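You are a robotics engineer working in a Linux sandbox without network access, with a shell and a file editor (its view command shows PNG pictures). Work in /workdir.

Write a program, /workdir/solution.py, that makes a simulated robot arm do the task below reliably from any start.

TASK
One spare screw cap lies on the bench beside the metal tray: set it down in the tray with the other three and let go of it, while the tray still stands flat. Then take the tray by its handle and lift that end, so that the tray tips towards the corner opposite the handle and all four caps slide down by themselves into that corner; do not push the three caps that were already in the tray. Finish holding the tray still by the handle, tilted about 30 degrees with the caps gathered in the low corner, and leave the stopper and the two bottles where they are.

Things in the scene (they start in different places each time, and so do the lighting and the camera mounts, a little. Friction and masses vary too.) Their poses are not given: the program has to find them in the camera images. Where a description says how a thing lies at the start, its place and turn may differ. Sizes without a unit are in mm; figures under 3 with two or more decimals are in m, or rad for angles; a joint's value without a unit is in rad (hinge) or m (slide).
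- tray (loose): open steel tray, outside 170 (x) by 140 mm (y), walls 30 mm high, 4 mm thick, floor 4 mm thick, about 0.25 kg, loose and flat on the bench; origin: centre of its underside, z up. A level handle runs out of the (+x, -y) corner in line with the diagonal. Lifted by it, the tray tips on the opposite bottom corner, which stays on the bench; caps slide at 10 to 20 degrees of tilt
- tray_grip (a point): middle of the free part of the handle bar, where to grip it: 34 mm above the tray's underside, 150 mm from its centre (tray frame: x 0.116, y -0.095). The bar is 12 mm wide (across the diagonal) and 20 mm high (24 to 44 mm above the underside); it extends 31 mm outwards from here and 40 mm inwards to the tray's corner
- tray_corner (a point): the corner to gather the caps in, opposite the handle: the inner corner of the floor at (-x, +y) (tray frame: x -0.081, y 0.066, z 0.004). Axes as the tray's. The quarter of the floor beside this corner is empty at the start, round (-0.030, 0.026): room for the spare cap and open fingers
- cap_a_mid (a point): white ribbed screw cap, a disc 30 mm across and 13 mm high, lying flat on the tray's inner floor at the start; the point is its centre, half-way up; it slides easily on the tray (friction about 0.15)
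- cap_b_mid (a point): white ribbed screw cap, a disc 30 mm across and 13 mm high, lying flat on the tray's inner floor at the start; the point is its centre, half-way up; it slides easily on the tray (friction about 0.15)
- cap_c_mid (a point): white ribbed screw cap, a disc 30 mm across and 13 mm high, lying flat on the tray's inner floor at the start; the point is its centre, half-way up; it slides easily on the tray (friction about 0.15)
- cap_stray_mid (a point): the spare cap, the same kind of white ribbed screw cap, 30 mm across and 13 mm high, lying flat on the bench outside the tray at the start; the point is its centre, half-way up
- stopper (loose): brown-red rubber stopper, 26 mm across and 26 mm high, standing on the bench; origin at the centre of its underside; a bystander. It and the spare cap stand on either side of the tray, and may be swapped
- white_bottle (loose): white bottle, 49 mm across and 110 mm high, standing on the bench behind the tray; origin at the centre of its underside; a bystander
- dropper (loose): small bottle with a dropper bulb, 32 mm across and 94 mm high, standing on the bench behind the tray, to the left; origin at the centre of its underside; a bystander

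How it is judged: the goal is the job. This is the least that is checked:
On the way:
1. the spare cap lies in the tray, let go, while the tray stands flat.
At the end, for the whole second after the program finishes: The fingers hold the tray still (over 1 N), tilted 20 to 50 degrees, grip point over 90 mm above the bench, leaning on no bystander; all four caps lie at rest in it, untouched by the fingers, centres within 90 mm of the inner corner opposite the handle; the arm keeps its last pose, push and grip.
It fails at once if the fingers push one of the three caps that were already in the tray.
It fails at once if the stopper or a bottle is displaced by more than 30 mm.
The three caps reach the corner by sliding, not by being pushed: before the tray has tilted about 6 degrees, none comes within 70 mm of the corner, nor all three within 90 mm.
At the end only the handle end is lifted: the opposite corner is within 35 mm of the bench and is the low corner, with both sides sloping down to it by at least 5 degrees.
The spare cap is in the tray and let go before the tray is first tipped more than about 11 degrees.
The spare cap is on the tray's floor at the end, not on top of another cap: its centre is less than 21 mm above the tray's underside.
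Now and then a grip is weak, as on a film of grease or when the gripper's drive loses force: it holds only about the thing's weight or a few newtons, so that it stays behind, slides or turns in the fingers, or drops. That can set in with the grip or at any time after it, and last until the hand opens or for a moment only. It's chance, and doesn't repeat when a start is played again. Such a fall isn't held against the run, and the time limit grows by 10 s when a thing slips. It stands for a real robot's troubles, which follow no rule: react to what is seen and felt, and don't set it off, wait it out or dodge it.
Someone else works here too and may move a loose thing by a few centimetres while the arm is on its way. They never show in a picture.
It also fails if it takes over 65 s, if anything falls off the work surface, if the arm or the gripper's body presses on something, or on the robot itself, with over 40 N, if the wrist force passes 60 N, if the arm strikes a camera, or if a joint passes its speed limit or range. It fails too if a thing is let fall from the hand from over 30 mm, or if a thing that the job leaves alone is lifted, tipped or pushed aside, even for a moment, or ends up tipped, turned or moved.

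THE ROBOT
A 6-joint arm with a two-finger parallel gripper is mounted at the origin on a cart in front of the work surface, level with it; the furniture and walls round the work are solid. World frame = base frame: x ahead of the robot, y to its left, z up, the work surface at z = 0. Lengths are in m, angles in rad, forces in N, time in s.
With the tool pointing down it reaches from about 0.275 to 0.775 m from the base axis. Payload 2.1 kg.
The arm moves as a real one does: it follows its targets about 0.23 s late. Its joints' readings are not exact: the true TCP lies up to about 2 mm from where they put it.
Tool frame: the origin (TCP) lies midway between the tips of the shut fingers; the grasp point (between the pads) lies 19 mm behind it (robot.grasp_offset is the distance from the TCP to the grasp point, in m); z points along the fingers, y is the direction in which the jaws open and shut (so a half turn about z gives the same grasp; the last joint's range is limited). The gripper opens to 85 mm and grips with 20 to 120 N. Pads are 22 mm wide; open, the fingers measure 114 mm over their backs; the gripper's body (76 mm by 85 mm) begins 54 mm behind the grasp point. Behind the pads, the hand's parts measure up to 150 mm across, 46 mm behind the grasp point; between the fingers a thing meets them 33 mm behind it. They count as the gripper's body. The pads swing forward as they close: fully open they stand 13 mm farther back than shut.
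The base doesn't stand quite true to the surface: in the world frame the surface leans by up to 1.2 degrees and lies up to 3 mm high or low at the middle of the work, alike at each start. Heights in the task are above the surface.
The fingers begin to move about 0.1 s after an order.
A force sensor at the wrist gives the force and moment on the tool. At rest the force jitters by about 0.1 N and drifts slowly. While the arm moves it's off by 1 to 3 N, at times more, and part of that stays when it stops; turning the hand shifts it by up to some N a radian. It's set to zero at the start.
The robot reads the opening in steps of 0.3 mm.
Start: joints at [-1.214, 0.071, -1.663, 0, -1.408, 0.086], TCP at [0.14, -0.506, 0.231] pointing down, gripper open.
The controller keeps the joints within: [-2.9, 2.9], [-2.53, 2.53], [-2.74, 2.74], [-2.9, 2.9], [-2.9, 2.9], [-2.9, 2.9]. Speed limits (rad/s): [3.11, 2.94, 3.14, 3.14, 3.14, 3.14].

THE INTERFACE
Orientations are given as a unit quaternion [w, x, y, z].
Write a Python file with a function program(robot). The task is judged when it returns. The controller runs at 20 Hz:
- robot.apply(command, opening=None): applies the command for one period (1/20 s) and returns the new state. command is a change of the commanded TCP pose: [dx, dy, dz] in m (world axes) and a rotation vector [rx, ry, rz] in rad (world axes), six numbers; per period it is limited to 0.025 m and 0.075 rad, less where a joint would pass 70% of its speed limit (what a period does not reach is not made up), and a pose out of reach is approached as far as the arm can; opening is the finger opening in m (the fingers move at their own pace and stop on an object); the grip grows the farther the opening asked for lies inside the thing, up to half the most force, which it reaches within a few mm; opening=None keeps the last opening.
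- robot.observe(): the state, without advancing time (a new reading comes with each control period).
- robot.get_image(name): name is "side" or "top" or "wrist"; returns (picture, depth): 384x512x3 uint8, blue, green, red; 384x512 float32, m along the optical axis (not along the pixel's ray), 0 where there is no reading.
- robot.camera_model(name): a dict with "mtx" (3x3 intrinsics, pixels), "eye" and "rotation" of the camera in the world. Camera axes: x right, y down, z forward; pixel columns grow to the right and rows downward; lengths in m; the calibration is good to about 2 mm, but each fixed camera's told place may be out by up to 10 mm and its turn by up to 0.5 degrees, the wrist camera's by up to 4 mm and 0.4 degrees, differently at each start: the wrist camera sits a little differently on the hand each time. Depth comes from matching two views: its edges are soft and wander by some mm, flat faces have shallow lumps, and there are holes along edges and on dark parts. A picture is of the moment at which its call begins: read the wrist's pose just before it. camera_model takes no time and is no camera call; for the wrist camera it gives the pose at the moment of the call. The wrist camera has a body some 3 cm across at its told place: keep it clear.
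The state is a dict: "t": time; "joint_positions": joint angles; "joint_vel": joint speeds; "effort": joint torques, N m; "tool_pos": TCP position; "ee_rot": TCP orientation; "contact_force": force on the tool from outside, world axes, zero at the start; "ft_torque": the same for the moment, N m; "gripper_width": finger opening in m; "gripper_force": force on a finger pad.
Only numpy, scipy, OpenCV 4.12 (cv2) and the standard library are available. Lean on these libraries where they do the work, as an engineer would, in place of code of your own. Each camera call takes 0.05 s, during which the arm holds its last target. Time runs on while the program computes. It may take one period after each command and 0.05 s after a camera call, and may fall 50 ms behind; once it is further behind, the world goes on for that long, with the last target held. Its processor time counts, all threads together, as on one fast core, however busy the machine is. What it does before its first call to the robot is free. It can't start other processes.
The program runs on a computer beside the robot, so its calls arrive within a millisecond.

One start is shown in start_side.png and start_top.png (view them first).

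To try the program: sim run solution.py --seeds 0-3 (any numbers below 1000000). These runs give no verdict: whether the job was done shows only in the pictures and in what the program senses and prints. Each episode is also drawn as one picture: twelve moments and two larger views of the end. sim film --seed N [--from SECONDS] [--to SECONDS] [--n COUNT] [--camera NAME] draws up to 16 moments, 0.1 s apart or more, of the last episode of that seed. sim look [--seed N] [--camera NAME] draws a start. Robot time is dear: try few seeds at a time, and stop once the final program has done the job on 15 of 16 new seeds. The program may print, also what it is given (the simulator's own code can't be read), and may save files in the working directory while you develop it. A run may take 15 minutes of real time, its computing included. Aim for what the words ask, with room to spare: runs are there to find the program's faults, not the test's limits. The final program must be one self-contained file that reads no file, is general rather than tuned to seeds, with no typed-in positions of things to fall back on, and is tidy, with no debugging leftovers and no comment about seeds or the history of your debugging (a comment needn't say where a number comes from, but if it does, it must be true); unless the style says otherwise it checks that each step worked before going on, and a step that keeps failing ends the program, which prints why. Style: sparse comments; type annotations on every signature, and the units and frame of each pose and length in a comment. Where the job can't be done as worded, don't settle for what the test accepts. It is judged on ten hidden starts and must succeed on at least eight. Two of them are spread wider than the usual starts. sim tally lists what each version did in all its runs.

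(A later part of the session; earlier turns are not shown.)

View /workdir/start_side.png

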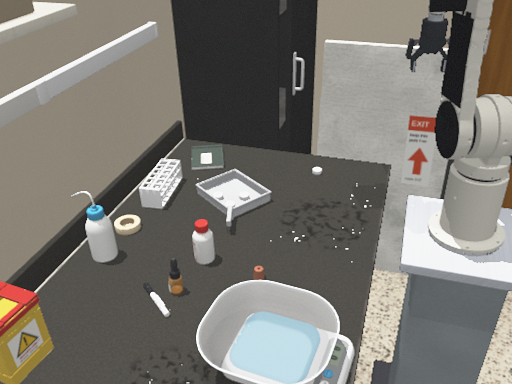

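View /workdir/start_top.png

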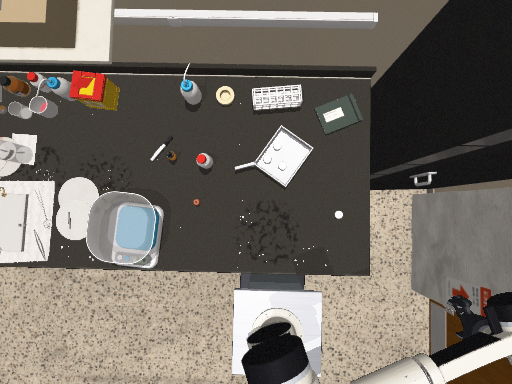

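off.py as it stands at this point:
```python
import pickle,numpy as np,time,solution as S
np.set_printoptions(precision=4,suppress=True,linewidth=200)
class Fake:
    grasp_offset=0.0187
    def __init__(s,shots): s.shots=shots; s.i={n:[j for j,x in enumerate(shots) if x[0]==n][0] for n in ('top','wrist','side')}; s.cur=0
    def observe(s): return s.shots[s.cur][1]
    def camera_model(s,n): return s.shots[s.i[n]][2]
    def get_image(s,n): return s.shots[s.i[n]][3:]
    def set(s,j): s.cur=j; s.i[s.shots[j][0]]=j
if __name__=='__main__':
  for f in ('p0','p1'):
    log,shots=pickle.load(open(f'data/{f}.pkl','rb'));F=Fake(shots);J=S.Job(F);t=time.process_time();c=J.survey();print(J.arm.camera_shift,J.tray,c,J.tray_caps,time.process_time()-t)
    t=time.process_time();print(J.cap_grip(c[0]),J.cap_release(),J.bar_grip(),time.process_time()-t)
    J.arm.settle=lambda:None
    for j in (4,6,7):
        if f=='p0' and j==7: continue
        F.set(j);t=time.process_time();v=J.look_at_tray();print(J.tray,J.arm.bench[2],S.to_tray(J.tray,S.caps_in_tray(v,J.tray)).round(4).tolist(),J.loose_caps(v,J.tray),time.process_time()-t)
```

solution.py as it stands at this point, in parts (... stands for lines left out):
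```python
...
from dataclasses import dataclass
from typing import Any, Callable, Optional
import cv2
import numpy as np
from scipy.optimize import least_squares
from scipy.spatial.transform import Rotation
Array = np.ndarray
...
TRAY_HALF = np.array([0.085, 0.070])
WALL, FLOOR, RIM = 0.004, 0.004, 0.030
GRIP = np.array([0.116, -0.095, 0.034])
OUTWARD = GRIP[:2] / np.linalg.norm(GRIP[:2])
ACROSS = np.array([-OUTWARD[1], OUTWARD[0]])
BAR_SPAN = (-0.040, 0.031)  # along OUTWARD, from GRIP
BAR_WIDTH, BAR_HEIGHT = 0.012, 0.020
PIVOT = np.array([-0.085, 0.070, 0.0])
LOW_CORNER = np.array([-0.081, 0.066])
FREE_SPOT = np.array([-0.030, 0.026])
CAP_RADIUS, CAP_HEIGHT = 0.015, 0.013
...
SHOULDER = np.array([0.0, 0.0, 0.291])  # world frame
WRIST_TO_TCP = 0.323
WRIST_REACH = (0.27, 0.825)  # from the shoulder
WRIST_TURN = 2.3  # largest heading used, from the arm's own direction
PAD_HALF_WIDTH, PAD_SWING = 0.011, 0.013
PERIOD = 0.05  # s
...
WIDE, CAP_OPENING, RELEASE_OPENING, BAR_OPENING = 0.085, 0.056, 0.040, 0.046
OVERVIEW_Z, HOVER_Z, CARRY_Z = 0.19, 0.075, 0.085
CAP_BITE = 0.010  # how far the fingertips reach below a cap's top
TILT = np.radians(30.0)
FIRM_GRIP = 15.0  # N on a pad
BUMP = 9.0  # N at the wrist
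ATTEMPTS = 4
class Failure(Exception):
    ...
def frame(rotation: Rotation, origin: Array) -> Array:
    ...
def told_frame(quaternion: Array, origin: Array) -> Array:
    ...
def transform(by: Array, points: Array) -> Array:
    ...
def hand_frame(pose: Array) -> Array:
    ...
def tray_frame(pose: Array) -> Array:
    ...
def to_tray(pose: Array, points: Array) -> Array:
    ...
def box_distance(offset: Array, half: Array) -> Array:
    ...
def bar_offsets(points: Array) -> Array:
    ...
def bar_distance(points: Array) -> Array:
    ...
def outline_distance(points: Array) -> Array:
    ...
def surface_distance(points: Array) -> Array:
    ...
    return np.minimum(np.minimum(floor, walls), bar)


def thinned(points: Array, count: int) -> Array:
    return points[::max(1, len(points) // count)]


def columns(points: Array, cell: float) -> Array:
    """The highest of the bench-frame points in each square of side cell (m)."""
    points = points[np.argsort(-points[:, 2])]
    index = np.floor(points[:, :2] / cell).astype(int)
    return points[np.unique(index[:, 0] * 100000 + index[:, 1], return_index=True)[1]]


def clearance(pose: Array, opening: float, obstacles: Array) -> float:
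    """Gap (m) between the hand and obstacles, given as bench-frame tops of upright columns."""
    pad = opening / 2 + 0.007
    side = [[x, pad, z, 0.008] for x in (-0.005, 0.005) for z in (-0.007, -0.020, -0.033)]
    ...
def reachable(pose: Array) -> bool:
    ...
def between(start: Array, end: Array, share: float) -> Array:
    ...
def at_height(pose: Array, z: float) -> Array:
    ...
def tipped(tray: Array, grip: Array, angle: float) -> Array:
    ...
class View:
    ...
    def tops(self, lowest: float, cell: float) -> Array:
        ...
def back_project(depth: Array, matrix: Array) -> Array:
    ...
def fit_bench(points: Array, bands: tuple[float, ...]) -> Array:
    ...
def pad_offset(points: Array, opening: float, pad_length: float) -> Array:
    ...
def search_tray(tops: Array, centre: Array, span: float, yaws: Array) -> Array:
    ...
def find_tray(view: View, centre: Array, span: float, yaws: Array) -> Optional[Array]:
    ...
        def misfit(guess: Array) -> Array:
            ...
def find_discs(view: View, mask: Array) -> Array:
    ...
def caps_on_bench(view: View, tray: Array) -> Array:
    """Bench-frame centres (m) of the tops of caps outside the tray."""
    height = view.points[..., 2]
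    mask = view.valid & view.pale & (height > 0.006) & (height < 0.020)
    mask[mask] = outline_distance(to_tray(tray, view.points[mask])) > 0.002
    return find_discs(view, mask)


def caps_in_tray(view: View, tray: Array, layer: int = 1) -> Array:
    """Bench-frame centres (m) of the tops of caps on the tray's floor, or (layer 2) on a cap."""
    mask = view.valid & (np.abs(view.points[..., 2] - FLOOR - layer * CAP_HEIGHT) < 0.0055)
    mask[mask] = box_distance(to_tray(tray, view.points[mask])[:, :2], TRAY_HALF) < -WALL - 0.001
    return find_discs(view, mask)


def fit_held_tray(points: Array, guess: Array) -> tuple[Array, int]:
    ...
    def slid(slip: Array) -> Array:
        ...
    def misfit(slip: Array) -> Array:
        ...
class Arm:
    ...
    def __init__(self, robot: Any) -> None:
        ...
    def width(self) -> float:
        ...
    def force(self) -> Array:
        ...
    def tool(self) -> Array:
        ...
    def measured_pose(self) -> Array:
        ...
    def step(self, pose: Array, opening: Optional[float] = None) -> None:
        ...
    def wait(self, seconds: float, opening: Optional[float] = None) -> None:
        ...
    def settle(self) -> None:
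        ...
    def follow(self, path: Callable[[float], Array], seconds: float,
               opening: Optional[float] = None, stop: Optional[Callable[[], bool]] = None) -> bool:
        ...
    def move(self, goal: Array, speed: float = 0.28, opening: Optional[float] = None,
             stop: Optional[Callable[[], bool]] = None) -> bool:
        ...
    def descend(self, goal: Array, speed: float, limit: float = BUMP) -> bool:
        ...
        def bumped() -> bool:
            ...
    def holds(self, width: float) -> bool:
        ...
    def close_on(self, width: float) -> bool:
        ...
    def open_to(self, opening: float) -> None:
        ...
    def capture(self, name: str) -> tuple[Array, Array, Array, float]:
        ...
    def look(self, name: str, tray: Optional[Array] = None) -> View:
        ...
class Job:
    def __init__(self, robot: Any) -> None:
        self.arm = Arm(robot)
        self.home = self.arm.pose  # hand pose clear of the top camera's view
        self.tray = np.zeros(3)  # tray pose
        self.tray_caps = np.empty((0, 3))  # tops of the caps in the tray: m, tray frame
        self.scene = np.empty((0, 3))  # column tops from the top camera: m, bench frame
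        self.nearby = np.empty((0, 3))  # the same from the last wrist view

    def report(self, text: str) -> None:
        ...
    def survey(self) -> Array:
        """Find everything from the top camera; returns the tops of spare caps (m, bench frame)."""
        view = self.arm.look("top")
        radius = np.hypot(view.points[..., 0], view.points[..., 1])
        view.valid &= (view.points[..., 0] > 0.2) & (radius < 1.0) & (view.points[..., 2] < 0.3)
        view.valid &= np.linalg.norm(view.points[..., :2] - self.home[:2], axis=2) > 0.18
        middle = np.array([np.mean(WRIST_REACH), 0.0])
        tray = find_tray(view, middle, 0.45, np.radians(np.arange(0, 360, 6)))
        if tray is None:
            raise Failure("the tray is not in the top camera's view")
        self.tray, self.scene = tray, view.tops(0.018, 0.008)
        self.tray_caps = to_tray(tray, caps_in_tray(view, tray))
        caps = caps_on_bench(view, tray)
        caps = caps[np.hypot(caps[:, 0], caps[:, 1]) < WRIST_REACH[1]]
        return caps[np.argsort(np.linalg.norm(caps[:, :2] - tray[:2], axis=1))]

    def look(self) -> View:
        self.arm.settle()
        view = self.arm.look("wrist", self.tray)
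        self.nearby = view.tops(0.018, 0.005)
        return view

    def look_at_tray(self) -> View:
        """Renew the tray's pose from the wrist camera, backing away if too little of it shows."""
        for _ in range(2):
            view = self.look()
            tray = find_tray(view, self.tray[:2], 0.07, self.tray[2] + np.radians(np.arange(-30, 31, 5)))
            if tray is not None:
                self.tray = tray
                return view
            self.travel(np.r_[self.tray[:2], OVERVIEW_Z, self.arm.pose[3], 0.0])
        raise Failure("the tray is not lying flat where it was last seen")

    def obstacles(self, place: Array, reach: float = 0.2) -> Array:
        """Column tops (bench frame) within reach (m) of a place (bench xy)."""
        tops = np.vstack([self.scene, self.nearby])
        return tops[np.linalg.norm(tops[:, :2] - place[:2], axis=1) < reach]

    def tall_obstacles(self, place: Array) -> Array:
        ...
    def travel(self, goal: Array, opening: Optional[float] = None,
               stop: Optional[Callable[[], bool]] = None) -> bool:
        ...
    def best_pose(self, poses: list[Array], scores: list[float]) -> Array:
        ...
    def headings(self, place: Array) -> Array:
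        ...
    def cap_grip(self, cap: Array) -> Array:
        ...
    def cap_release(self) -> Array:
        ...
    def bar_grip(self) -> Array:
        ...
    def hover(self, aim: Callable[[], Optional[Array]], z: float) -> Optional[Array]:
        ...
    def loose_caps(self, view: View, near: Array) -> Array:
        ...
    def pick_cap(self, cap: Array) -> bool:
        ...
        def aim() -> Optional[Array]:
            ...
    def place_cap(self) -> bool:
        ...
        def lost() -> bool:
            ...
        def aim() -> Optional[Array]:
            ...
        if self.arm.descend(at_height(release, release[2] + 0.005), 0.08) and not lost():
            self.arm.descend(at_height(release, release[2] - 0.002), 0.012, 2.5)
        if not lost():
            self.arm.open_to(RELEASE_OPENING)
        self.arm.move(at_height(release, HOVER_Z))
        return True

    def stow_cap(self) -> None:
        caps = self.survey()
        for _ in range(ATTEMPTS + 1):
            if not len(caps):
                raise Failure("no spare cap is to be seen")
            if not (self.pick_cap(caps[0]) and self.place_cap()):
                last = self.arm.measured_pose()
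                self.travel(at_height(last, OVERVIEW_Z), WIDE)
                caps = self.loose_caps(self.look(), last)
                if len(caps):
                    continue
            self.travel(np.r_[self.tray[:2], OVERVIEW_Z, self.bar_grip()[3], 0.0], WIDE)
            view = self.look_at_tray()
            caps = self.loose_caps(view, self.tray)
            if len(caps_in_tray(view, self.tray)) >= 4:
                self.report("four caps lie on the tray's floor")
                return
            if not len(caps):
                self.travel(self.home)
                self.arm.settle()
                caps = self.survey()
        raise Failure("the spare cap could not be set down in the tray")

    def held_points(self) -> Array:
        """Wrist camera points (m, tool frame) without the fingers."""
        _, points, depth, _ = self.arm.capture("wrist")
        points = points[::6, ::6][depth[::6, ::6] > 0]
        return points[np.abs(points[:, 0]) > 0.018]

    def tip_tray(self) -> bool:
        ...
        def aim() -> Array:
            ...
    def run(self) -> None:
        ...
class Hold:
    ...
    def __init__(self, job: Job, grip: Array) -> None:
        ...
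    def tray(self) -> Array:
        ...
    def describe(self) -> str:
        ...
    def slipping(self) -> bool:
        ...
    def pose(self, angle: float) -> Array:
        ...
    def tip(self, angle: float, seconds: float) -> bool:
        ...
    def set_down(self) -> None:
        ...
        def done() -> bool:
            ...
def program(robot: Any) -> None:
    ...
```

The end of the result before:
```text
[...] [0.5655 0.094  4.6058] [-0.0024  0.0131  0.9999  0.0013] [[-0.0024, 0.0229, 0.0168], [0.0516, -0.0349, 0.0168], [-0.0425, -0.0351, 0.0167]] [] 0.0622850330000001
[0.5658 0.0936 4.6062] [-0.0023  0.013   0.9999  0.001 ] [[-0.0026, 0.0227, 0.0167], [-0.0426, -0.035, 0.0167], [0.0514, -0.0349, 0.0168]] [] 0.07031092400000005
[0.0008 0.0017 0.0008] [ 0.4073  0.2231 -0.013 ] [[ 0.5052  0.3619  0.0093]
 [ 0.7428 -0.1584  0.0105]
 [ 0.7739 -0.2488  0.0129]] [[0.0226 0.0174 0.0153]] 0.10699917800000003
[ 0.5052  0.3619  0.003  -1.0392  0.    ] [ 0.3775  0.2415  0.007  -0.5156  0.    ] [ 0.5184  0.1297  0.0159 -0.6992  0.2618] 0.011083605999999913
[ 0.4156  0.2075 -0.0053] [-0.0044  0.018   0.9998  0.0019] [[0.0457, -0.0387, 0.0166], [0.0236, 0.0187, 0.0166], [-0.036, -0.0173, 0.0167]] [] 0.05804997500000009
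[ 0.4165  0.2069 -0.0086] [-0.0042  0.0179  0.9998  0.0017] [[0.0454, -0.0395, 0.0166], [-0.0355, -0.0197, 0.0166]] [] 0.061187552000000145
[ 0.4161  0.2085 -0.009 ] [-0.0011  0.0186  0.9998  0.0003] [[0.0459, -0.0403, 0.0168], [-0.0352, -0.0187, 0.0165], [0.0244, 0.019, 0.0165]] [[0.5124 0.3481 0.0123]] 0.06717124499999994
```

```bash
cd /workdir; python3 - <<'E'
s=open('solution.py').read()
def rep(a,b):
    global s
    assert s.count(a)==1,a
    s=s.replace(a,b)
rep('''def columns(points: Array, cell: float) -> Array:
    """The highest of the bench-frame points in each square of side cell (m)."""
    points = points[np.argsort(-points[:, 2])]
    index = np.floor(points[:, :2] / cell).astype(int)
    return points[np.unique(index[:, 0] * 100000 + index[:, 1], return_index=True)[1]]
''','''def squares(points: Array, cell: float) -> Array:
    """For each bench-frame point, a number for the square of side cell (m) that it is over."""
    return np.floor(points[:, :2] / cell).astype(int) @ [100000, 1]


def columns(points: Array, cell: float) -> Array:
    """The highest of the bench-frame points in each square of side cell (m)."""
    points = points[np.argsort(-points[:, 2])]
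    return points[np.unique(squares(points, cell), return_index=True)[1]]
''')
rep('''    return find_discs(view, mask)


def caps_in_tray''','''    points = view.points[view.valid]

    def on_bare_bench(cap: Array) -> bool:
        ring = points[np.abs(np.hypot(points[:, 0] - cap[0], points[:, 1] - cap[1]) - 0.027) < 0.004]
        return len(ring) > 0 and np.mean(ring[:, 2] < 0.006) > 0.45

    return np.reshape(list(filter(on_bare_bench, find_discs(view, mask))), (-1, 3))


def caps_in_tray''')
rep('''        self.scene = np.empty((0, 3))  # column tops from the top camera: m, bench frame
        self.nearby = np.empty((0, 3))  # the same from the last wrist view
''','''        self.scene = np.empty((0, 3))  # tops of whatever stands on the bench: m, bench frame
''')
rep('''        self.tray_caps = to_tray(tray, caps_in_tray(view, tray))
''','')
rep('''        self.nearby = view.tops(0.018, 0.005)
''','''        bare = view.points[view.valid & (view.points[..., 2] < 0.008)]
        kept = self.scene[~np.isin(squares(self.scene, 0.005), squares(bare, 0.005))]
        self.scene = columns(np.vstack([kept, view.tops(0.020, 0.005)]), 0.005)
''')
rep("view.tops(0.018, 0.008)","view.tops(0.020, 0.005)")
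rep("self.tray[:2], 0.07,","self.tray[:2], 0.09,")
rep('''        tops = np.vstack([self.scene, self.nearby])
        return tops[np.linalg.norm(tops[:, :2] - place[:2], axis=1) < reach]''','''        return self.scene[np.linalg.norm(self.scene[:, :2] - place[:2], axis=1) < reach]''')
rep("reach: float = 0.2","reach: float")
a=s.index("    def stow_cap"); b=s.index("    def held_points")
s=s[:a]+'''    def overview(self, heading: float) -> View:
        """Look into the tray from above, with the hand at a heading (rad), and note its caps."""
        self.travel(np.r_[self.tray[:2], OVERVIEW_Z, heading, 0.0], WIDE)
        view = self.look_at_tray()
        self.tray_caps = to_tray(self.tray, caps_in_tray(view, self.tray))
        return view

    def stow_cap(self) -> None:
        caps = self.survey()
        self.overview(np.arctan2(self.tray[1], self.tray[0]))
        for _ in range(ATTEMPTS + 1):
            if not len(caps):
                raise Failure("no spare cap is to be seen")
            if not (self.pick_cap(caps[0]) and self.place_cap()):
                last = self.arm.measured_pose()
                self.travel(at_height(last, OVERVIEW_Z), WIDE)
                caps = self.loose_caps(self.look(), last)
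                if len(caps):
                    continue
            view = self.overview(self.bar_grip()[3])
            if len(self.tray_caps) >= 4:
                self.report("four caps lie on the tray's floor")
                return
            caps = self.loose_caps(view, self.tray)
            if not len(caps):
                self.travel(self.home)
                self.arm.settle()
                caps = self.survey()
        raise Failure("the spare cap could not be set down in the tray")

'''+s[b:]
open('solution.py','w').write(s)
E
OMP_NUM_THREADS=1 python3 off.py | head -3; sim run dev.py --seeds 1-2
```

```text
[ 0.0022 -0.0013 -0.0004] [0.5725 0.098  4.6014] [[ 0.5081  0.2618  0.0114]
 [ 0.7555 -0.1663  0.0132]] [] 0.11259546099999995
[ 0.5081  0.2618  0.003  -0.7774  0.    ] [ 0.5937  0.1258  0.007  -0.7774  0.    ] [ 0.4687 -0.0034  0.0159  0.7736 -0.2618] 0.011972526999999955
seed 1: ran (26.12 s, 0.07 s of it while the program computed)
  peaks (forces smoothed over 0.04 s; joint_speed as a share of its limit): {'wrist_N': 25.25, 'joint_speed': 0.38}
  printed:
        survey (array([ 0.4074,  0.2233, -0.0151]), array([[ 0.5042,  0.3613,  0.0108],
           [ 0.7438, -0.1552,  0.0105]]), [], array([0.0009, 0.0018, 0.0008]))
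        look_at_tray (3.37, array([ 0.4148,  0.211 , -0.0051]), array([-0.0053,  0.0176,  0.9998,  0.0018]))
        loose_caps (4.77, [[0.513, 0.353, 0.0128]], array([-0.0054,  0.0181,  0.9998,  0.0014]))
        loose_caps (5.67, [[0.5137, 0.3526, 0.0128]], array([-0.0056,  0.0176,  0.9998,  0.0016]))
        descend (7.47, True, array([0.5137, 0.3526, 0.003 , 0.5014, 0.    ]), array([0.1569, 2.5797, 0.4158]))
        look_at_tray (9.87, array([ 0.4142,  0.2119, -0.0073]), array([-0.0052,  0.0155,  0.9999,  0.0021]))
        descend (11.57, True, array([0.3764, 0.2382, 0.012 , 1.2868, 0.    ]), array([-1.1829,  3.0337, -0.0704]))
        descend (12.22, False, array([0.3764, 0.2382, 0.0086, 1.2868, 0.    ]), array([-4.548 ,  0.3193, 25.8073]))
        look_at_tray (15.62, array([ 0.4152,  0.21  , -0.0038]), array([-0.0032,  0.0195,  0.9998,  0.0005]))
     15.6 s: four caps lie on the tray's floor
        look_at_tray (17.02, array([ 0.4177,  0.207 , -0.009 ]), array([-0.0024,  0.0193,  0.9998,  0.0001]))
        descend (18.77, True, array([ 0.5291,  0.1141,  0.0159, -0.6952,  0.2618]), array([ 0.924 ,  0.7995, -0.2753]))
     24.7 s: tray tipped 29.2 degrees, grip point 157 mm and low corner 0 mm above the bench
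    saved 47285
seed 2: ran (23.87 s, 0.07 s of it while the program computed)
  peaks (forces smoothed over 0.04 s; joint_speed as a share of its limit): {'wrist_N': 16.89, 'joint_speed': 0.36}; upsets: ['cap_stray was moved 19 mm at 3.8 s']
  printed:
        survey (array([0.5723, 0.0982, 4.6171]), array([[ 0.5071,  0.2621,  0.0115],
           [ 0.7524, -0.1672,  0.0124]]), [], array([ 0.0022, -0.0013, -0.0005]))
        look_at_tray (3.23, array([0.5667, 0.0956, 4.6056]), array([-0.002 ,  0.0134,  0.9999,  0.0011]))
        loose_caps (4.42, [[0.5171, 0.2517, 0.0128]], array([-0.0008,  0.0142,  0.9999,  0.0007]))
        loose_caps (5.47, [[0.5172, 0.2522, 0.0128]], array([ 0.    ,  0.015 ,  0.9999, -0.0001]))
        descend (7.28, True, array([0.5172, 0.2522, 0.003 , 0.9554, 0.    ]), array([-0.7673,  0.5808,  0.5441]))
        look_at_tray (9.38, array([0.5672, 0.0975, 4.6105]), array([-0.0001,  0.0148,  0.9999, -0.0004]))
        descend (11.07, True, array([0.5969, 0.1326, 0.012 , 0.9554, 0.    ]), array([-0.5928,  0.7044,  0.1531]))
        descend (11.72, False, array([0.5969, 0.1326, 0.0087, 0.9554, 0.    ]), array([-2.8192,  0.0992, 17.2316]))
        look_at_tray (13.43, array([0.5668, 0.0962, 4.6072]), array([-0.0004,  0.0141,  0.9999,  0.0001]))
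     13.4 s: four caps lie on the tray's floor
        look_at_tray (14.78, array([0.5649, 0.0938, 4.6052]), array([-0.0009,  0.0141,  0.9999,  0.0005]))
        descend (16.52, True, array([ 0.4615, -0.0079,  0.0159,  0.7774, -0.2618]), array([-0.5037,  0.615 ,  0.1447]))
     22.4 s: tray tipped 30.1 degrees, grip point 159 mm and low corner -1 mm above the bench
    saved 46277
seed 1 drawn, picture: /workdir/pics/film_4_1.png
seed 2 drawn, picture: /workdir/pics/film_4_2.png
2 run
```

View /workdir/pics/film_4_1.png

View /workdir/pics/film_4_2.png

```bash
cd /workdir; cat > tr.py <<'E'
import pickle,sys,numpy as np
np.set_printoptions(precision=4,suppress=True,linewidth=200)
log,shots=pickle.load(open(f'data/r{sys.argv[1]}.pkl','rb'))
a,b=map(float,sys.argv[2:4]);k=int(sys.argv[4]) if len(sys.argv)>4 else 1
for s in log[::k]:
    if a<=s['t']<=b: print(f"{s['t']:.2f}",s['tool_pos'],s['contact_force'].round(1),round(s['gripper_width'],4),round(s['gripper_force'],1),s['cmd'][2].round(4))
E
python3 tr.py 47285 7.4 8.2; echo; python3 tr.py 47285 11.4 12.8; echo;  python3 tr.py 47285 18.7 25 3
```

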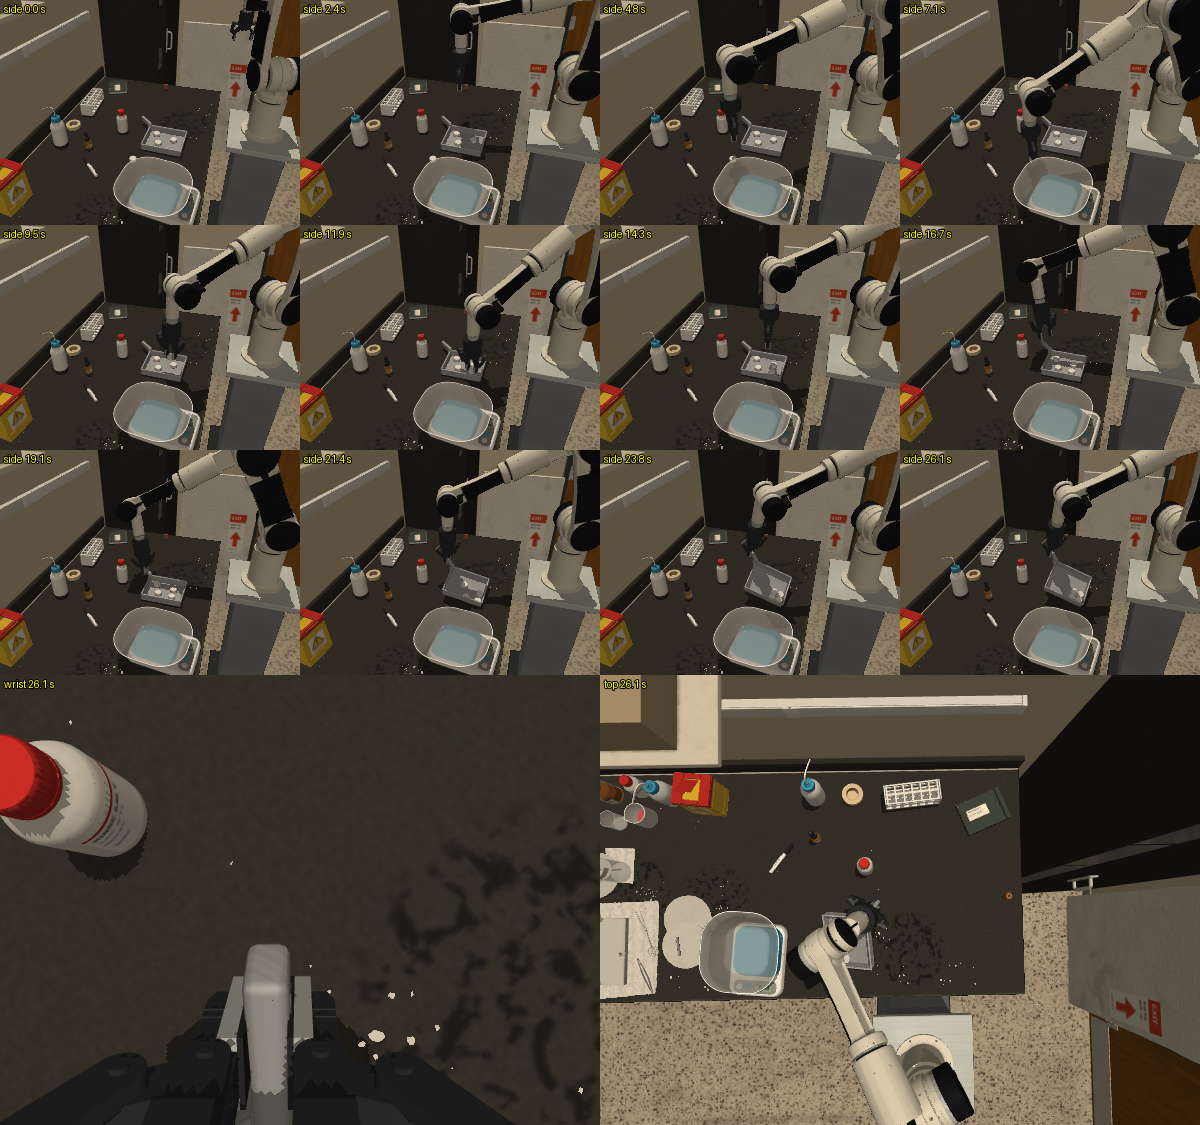

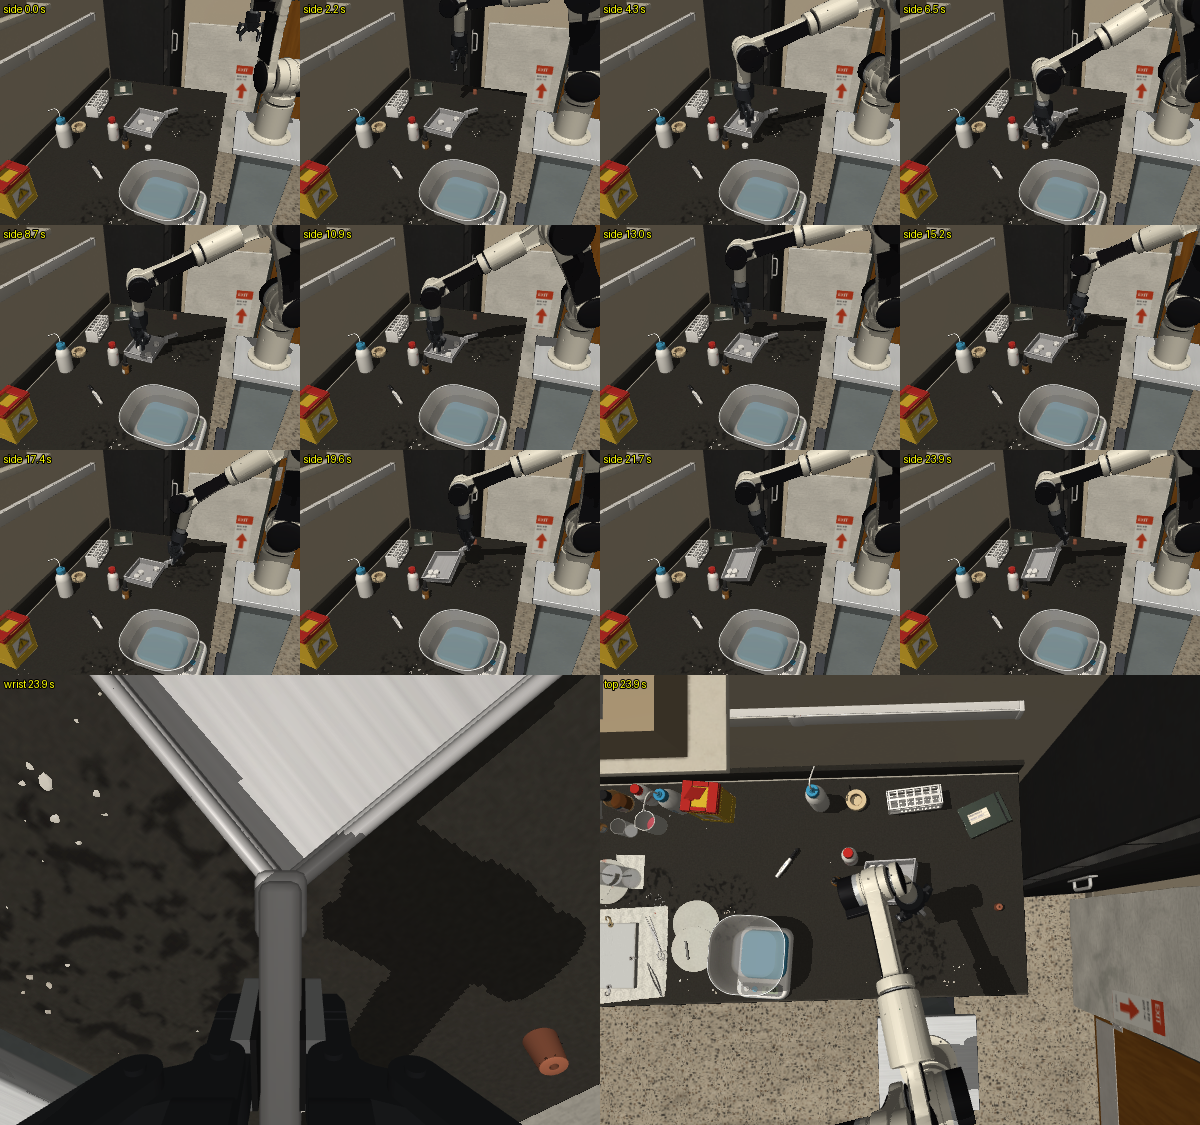

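```text
7.42 [0.5139 0.3523 0.0093] [0.  2.6 0.1] 0.056 0.0 0.0
7.47 [0.5139 0.3524 0.0091] [0.2 2.6 0.4] 0.056 0.0 0.0
7.52 [0.5139 0.3524 0.0089] [-0.1  2.7  0.2] 0.056 0.0 0.0
7.57 [0.5139 0.3524 0.0088] [-0.2  2.7  0.1] 0.056 0.0 0.0
7.62 [0.5139 0.3524 0.0087] [-0.1  2.8 -0.1] 0.0501 0.0 0.0
7.67 [0.5139 0.3524 0.0085] [-0.   2.5  0.1] 0.0429 0.0 0.0
7.72 [0.5139 0.3524 0.0085] [0.1 2.7 0.2] 0.0354 0.0 0.0
7.77 [0.5139 0.3524 0.0085] [-4.  -0.2 17.8] 0.0282 37.2 0.0
7.82 [0.514  0.3524 0.0087] [-1.9  0.7 14. ] 0.0269 58.2 0.0
7.87 [0.514  0.3524 0.0087] [-2.1  0.7 13.9] 0.0269 58.2 0.0
7.92 [0.514  0.3524 0.0087] [-2.1  0.7 13.8] 0.0269 58.2 0.0
7.97 [0.514  0.3524 0.0087] [-2.   0.7 13.8] 0.0269 58.2 0.0023
8.02 [0.514  0.3524 0.0087] [-1.9  0.9 13.3] 0.0269 58.2 0.0062
8.07 [0.5139 0.3524 0.0088] [-0.2  3.3 -0.4] 0.0269 59.1 0.0092
8.12 [0.5134 0.352  0.0098] [ 0.3  3.2 -0.7] 0.0269 59.0 0.0112
8.17 [0.5125 0.3513 0.0125] [ 0.3  2.3 -1.4] 0.0269 59.0 0.0121

11.42 [0.3764 0.2376 0.0183] [-0.8  3.3 -0.5] 0.0269 59.0 0.0
11.47 [0.3765 0.2377 0.0177] [-0.9  3.  -0.3] 0.0269 59.0 0.0
11.52 [0.3766 0.2378 0.0173] [-1.   2.9 -0. ] 0.0269 59.0 0.0
11.57 [0.3767 0.2379 0.017 ] [-1.2  3.  -0.1] 0.0269 59.0 0.0
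11.62 [0.3767 0.2379 0.0169] [-1.3  3.1 -0. ] 0.0269 59.0 -0.0001
11.67 [0.3767 0.2379 0.0167] [-1.3  2.9 -0.1] 0.0269 59.0 -0.0004
11.72 [0.3767 0.2379 0.0165] [-1.1  2.8  0.1] 0.0269 59.0 -0.0006
11.77 [0.3767 0.2379 0.0163] [-1.   3.1  0.2] 0.0269 59.0 -0.0007
11.82 [0.3767 0.2379 0.016 ] [-1.   3.3  0.1] 0.0269 59.0 -0.0008
11.87 [0.3767 0.2379 0.0155] [-1.4  3.1  0.3] 0.0269 59.0 -0.0009
11.92 [0.3766 0.2379 0.015 ] [-1.1  3.3  0.3] 0.0269 59.0 -0.0009
11.97 [0.3766 0.2379 0.0143] [-0.8  2.6  0.1] 0.0269 59.0 -0.0008
12.02 [0.3765 0.2379 0.0135] [-0.4  2.8 -0.1] 0.0269 59.0 -0.0007
12.07 [0.3765 0.2379 0.0127] [-1.   3.3 -0.2] 0.0269 59.0 -0.0006
12.12 [0.3765 0.2379 0.0119] [-1.   3.3 -0.2] 0.0269 59.0 -0.0004
12.17 [0.3765 0.2379 0.0114] [-3.3  2.4 24.8] 0.0269 61.5 -0.0001
12.22 [0.3766 0.2379 0.0114] [-4.5  0.3 25.8] 0.0269 61.6 0.0036
12.27 [0.3767 0.238  0.0114] [-4.4  0.3 25.2] 0.0269 61.6 0.0
12.32 [0.3767 0.238  0.0114] [-4.   0.3 22.2] 0.0269 61.2 0.0
12.37 [0.3766 0.238  0.0112] [-1.3  3.   0.2] 0.0329 0.0 0.0
12.42 [0.3765 0.2379 0.0111] [-1.2  2.9  0.2] 0.0394 0.0 0.0
12.47 [0.3764 0.2378 0.0112] [-1.2  3.2  0.3] 0.0401 0.0 0.0023
12.52 [0.3762 0.2377 0.0115] [-1.3  3.3  0.6] 0.0401 0.0 0.0061
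12.57 [0.3759 0.2375 0.0122] [-0.9  3.2  0.1] 0.0401 0.0 0.0088
12.62 [0.3754 0.2371 0.0138] [-0.8  3.2 -0.3] 0.0401 0.0 0.0105
12.67 [0.3749 0.2368 0.0173] [-0.9  2.8  0.2] 0.0401 0.0 0.011
12.72 [0.3749 0.2369 0.0231] [-2.   1.9  0.8] 0.0401 0.0 0.0105
12.77 [0.3753 0.2372 0.0308] [-2.1  1.9  0.8] 0.0401 0.0 0.0088

18.82 [0.5294 0.1136 0.0178] [ 0.9  0.5 -0.4] 0.046 0.0 0.0
18.97 [0.5294 0.1136 0.0175] [ 0.9  0.6 -0.5] 0.0329 0.0 0.0
19.12 [0.5293 0.1136 0.0174] [2.4 0.2 1.8] 0.011 62.2 0.0
19.27 [0.5293 0.1136 0.0174] [ 2.1 -0.2  5.8] 0.011 62.2 0.0
19.47 [0.5293 0.1136 0.0173] [ 2.1 -0.2  5.9] 0.011 62.2 0.0005
19.67 [0.5288 0.1138 0.0175] [ 0.7  0.2 -0.9] 0.011 61.2 0.0011
19.82 [0.5285 0.1138 0.0195] [ 1.1  0.6 -1.4] 0.011 61.2 0.0016
20.02 [0.5286 0.114  0.0248] [ 0.3  1.  -1.9] 0.011 61.1 0.0021
20.17 [0.5284 0.114  0.029 ] [ 0.8  1.2 -1.1] 0.011 61.1 0.0024
20.37 [0.5278 0.1146 0.0367] [ 0.5  0.5 -1.3] 0.011 61.1 0.0027
20.57 [0.5267 0.1152 0.0453] [ 1.   0.2 -1.1] 0.011 61.2 0.003
20.72 [0.5258 0.1159 0.052 ] [ 1.1  0.5 -0.9] 0.011 61.1 0.0031
20.92 [0.524  0.1173 0.0625] [ 0.4 -0.2 -1.4] 0.011 61.2 0.0032
21.07 [0.5225 0.1182 0.0697] [ 0.8  0.3 -0.5] 0.011 61.2 0.0032
21.27 [0.5201 0.1203 0.0807] [ 0.8  1.5 -1.3] 0.011 61.2 0.0031
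21.47 [0.5171 0.1223 0.0912] [1.1 0.4 0.2] 0.011 61.2 0.003
21.62 [0.515  0.1241 0.0985] [-0.   0.7 -0.5] 0.011 61.2 0.0028
21.82 [0.5117 0.1268 0.1087] [0.5 1.2 0.7] 0.011 61.3 0.0026
21.97 [0.5094 0.1284 0.1149] [0.2 0.8 0. ] 0.011 61.3 0.0023
22.17 [0.5062 0.1311 0.1234] [0.7 1.7 0.2] 0.011 61.3 0.0019
22.37 [0.5031 0.1334 0.1304] [0.  1.  0.8] 0.011 61.3 0.0015
22.52 [0.5014 0.135  0.1346] [0.2 0.6 0.9] 0.011 61.3 0.0011
22.72 [0.4993 0.1368 0.1392] [0.4 0.4 1. ] 0.011 61.3 0.0006
22.87 [0.4982 0.1375 0.1413] [0.7 1.1 0.9] 0.011 61.3 0.0001
23.07 [0.4974 0.1381 0.1428] [0.5 1.4 0.7] 0.011 61.4 0.0
23.27 [0.4972 0.1381 0.1431] [0.5 1.5 0.9] 0.011 61.4 0.0
23.42 [0.4972 0.1381 0.1431] [0.5 1.5 0.9] 0.011 61.3 0.0
23.62 [0.4972 0.1381 0.1432] [0.5 1.4 0.9] 0.011 61.3 0.0
23.77 [0.4972 0.1382 0.1432] [0.6 1.5 0.9] 0.011 61.3 0.0
23.97 [0.4972 0.1382 0.1432] [0.6 1.5 1. ] 0.011 61.3 0.0
24.17 [0.4972 0.1382 0.1432] [0.6 1.5 0.8] 0.011 61.3 0.0
24.32 [0.4972 0.1382 0.1432] [0.6 1.3 0.8] 0.011 61.3 0.0
24.52 [0.4972 0.1382 0.1432] [0.6 1.5 0.8] 0.011 61.3 0.0
24.67 [0.4972 0.1382 0.1432] [0.6 1.4 0.9] 0.011 61.3 0.0
```

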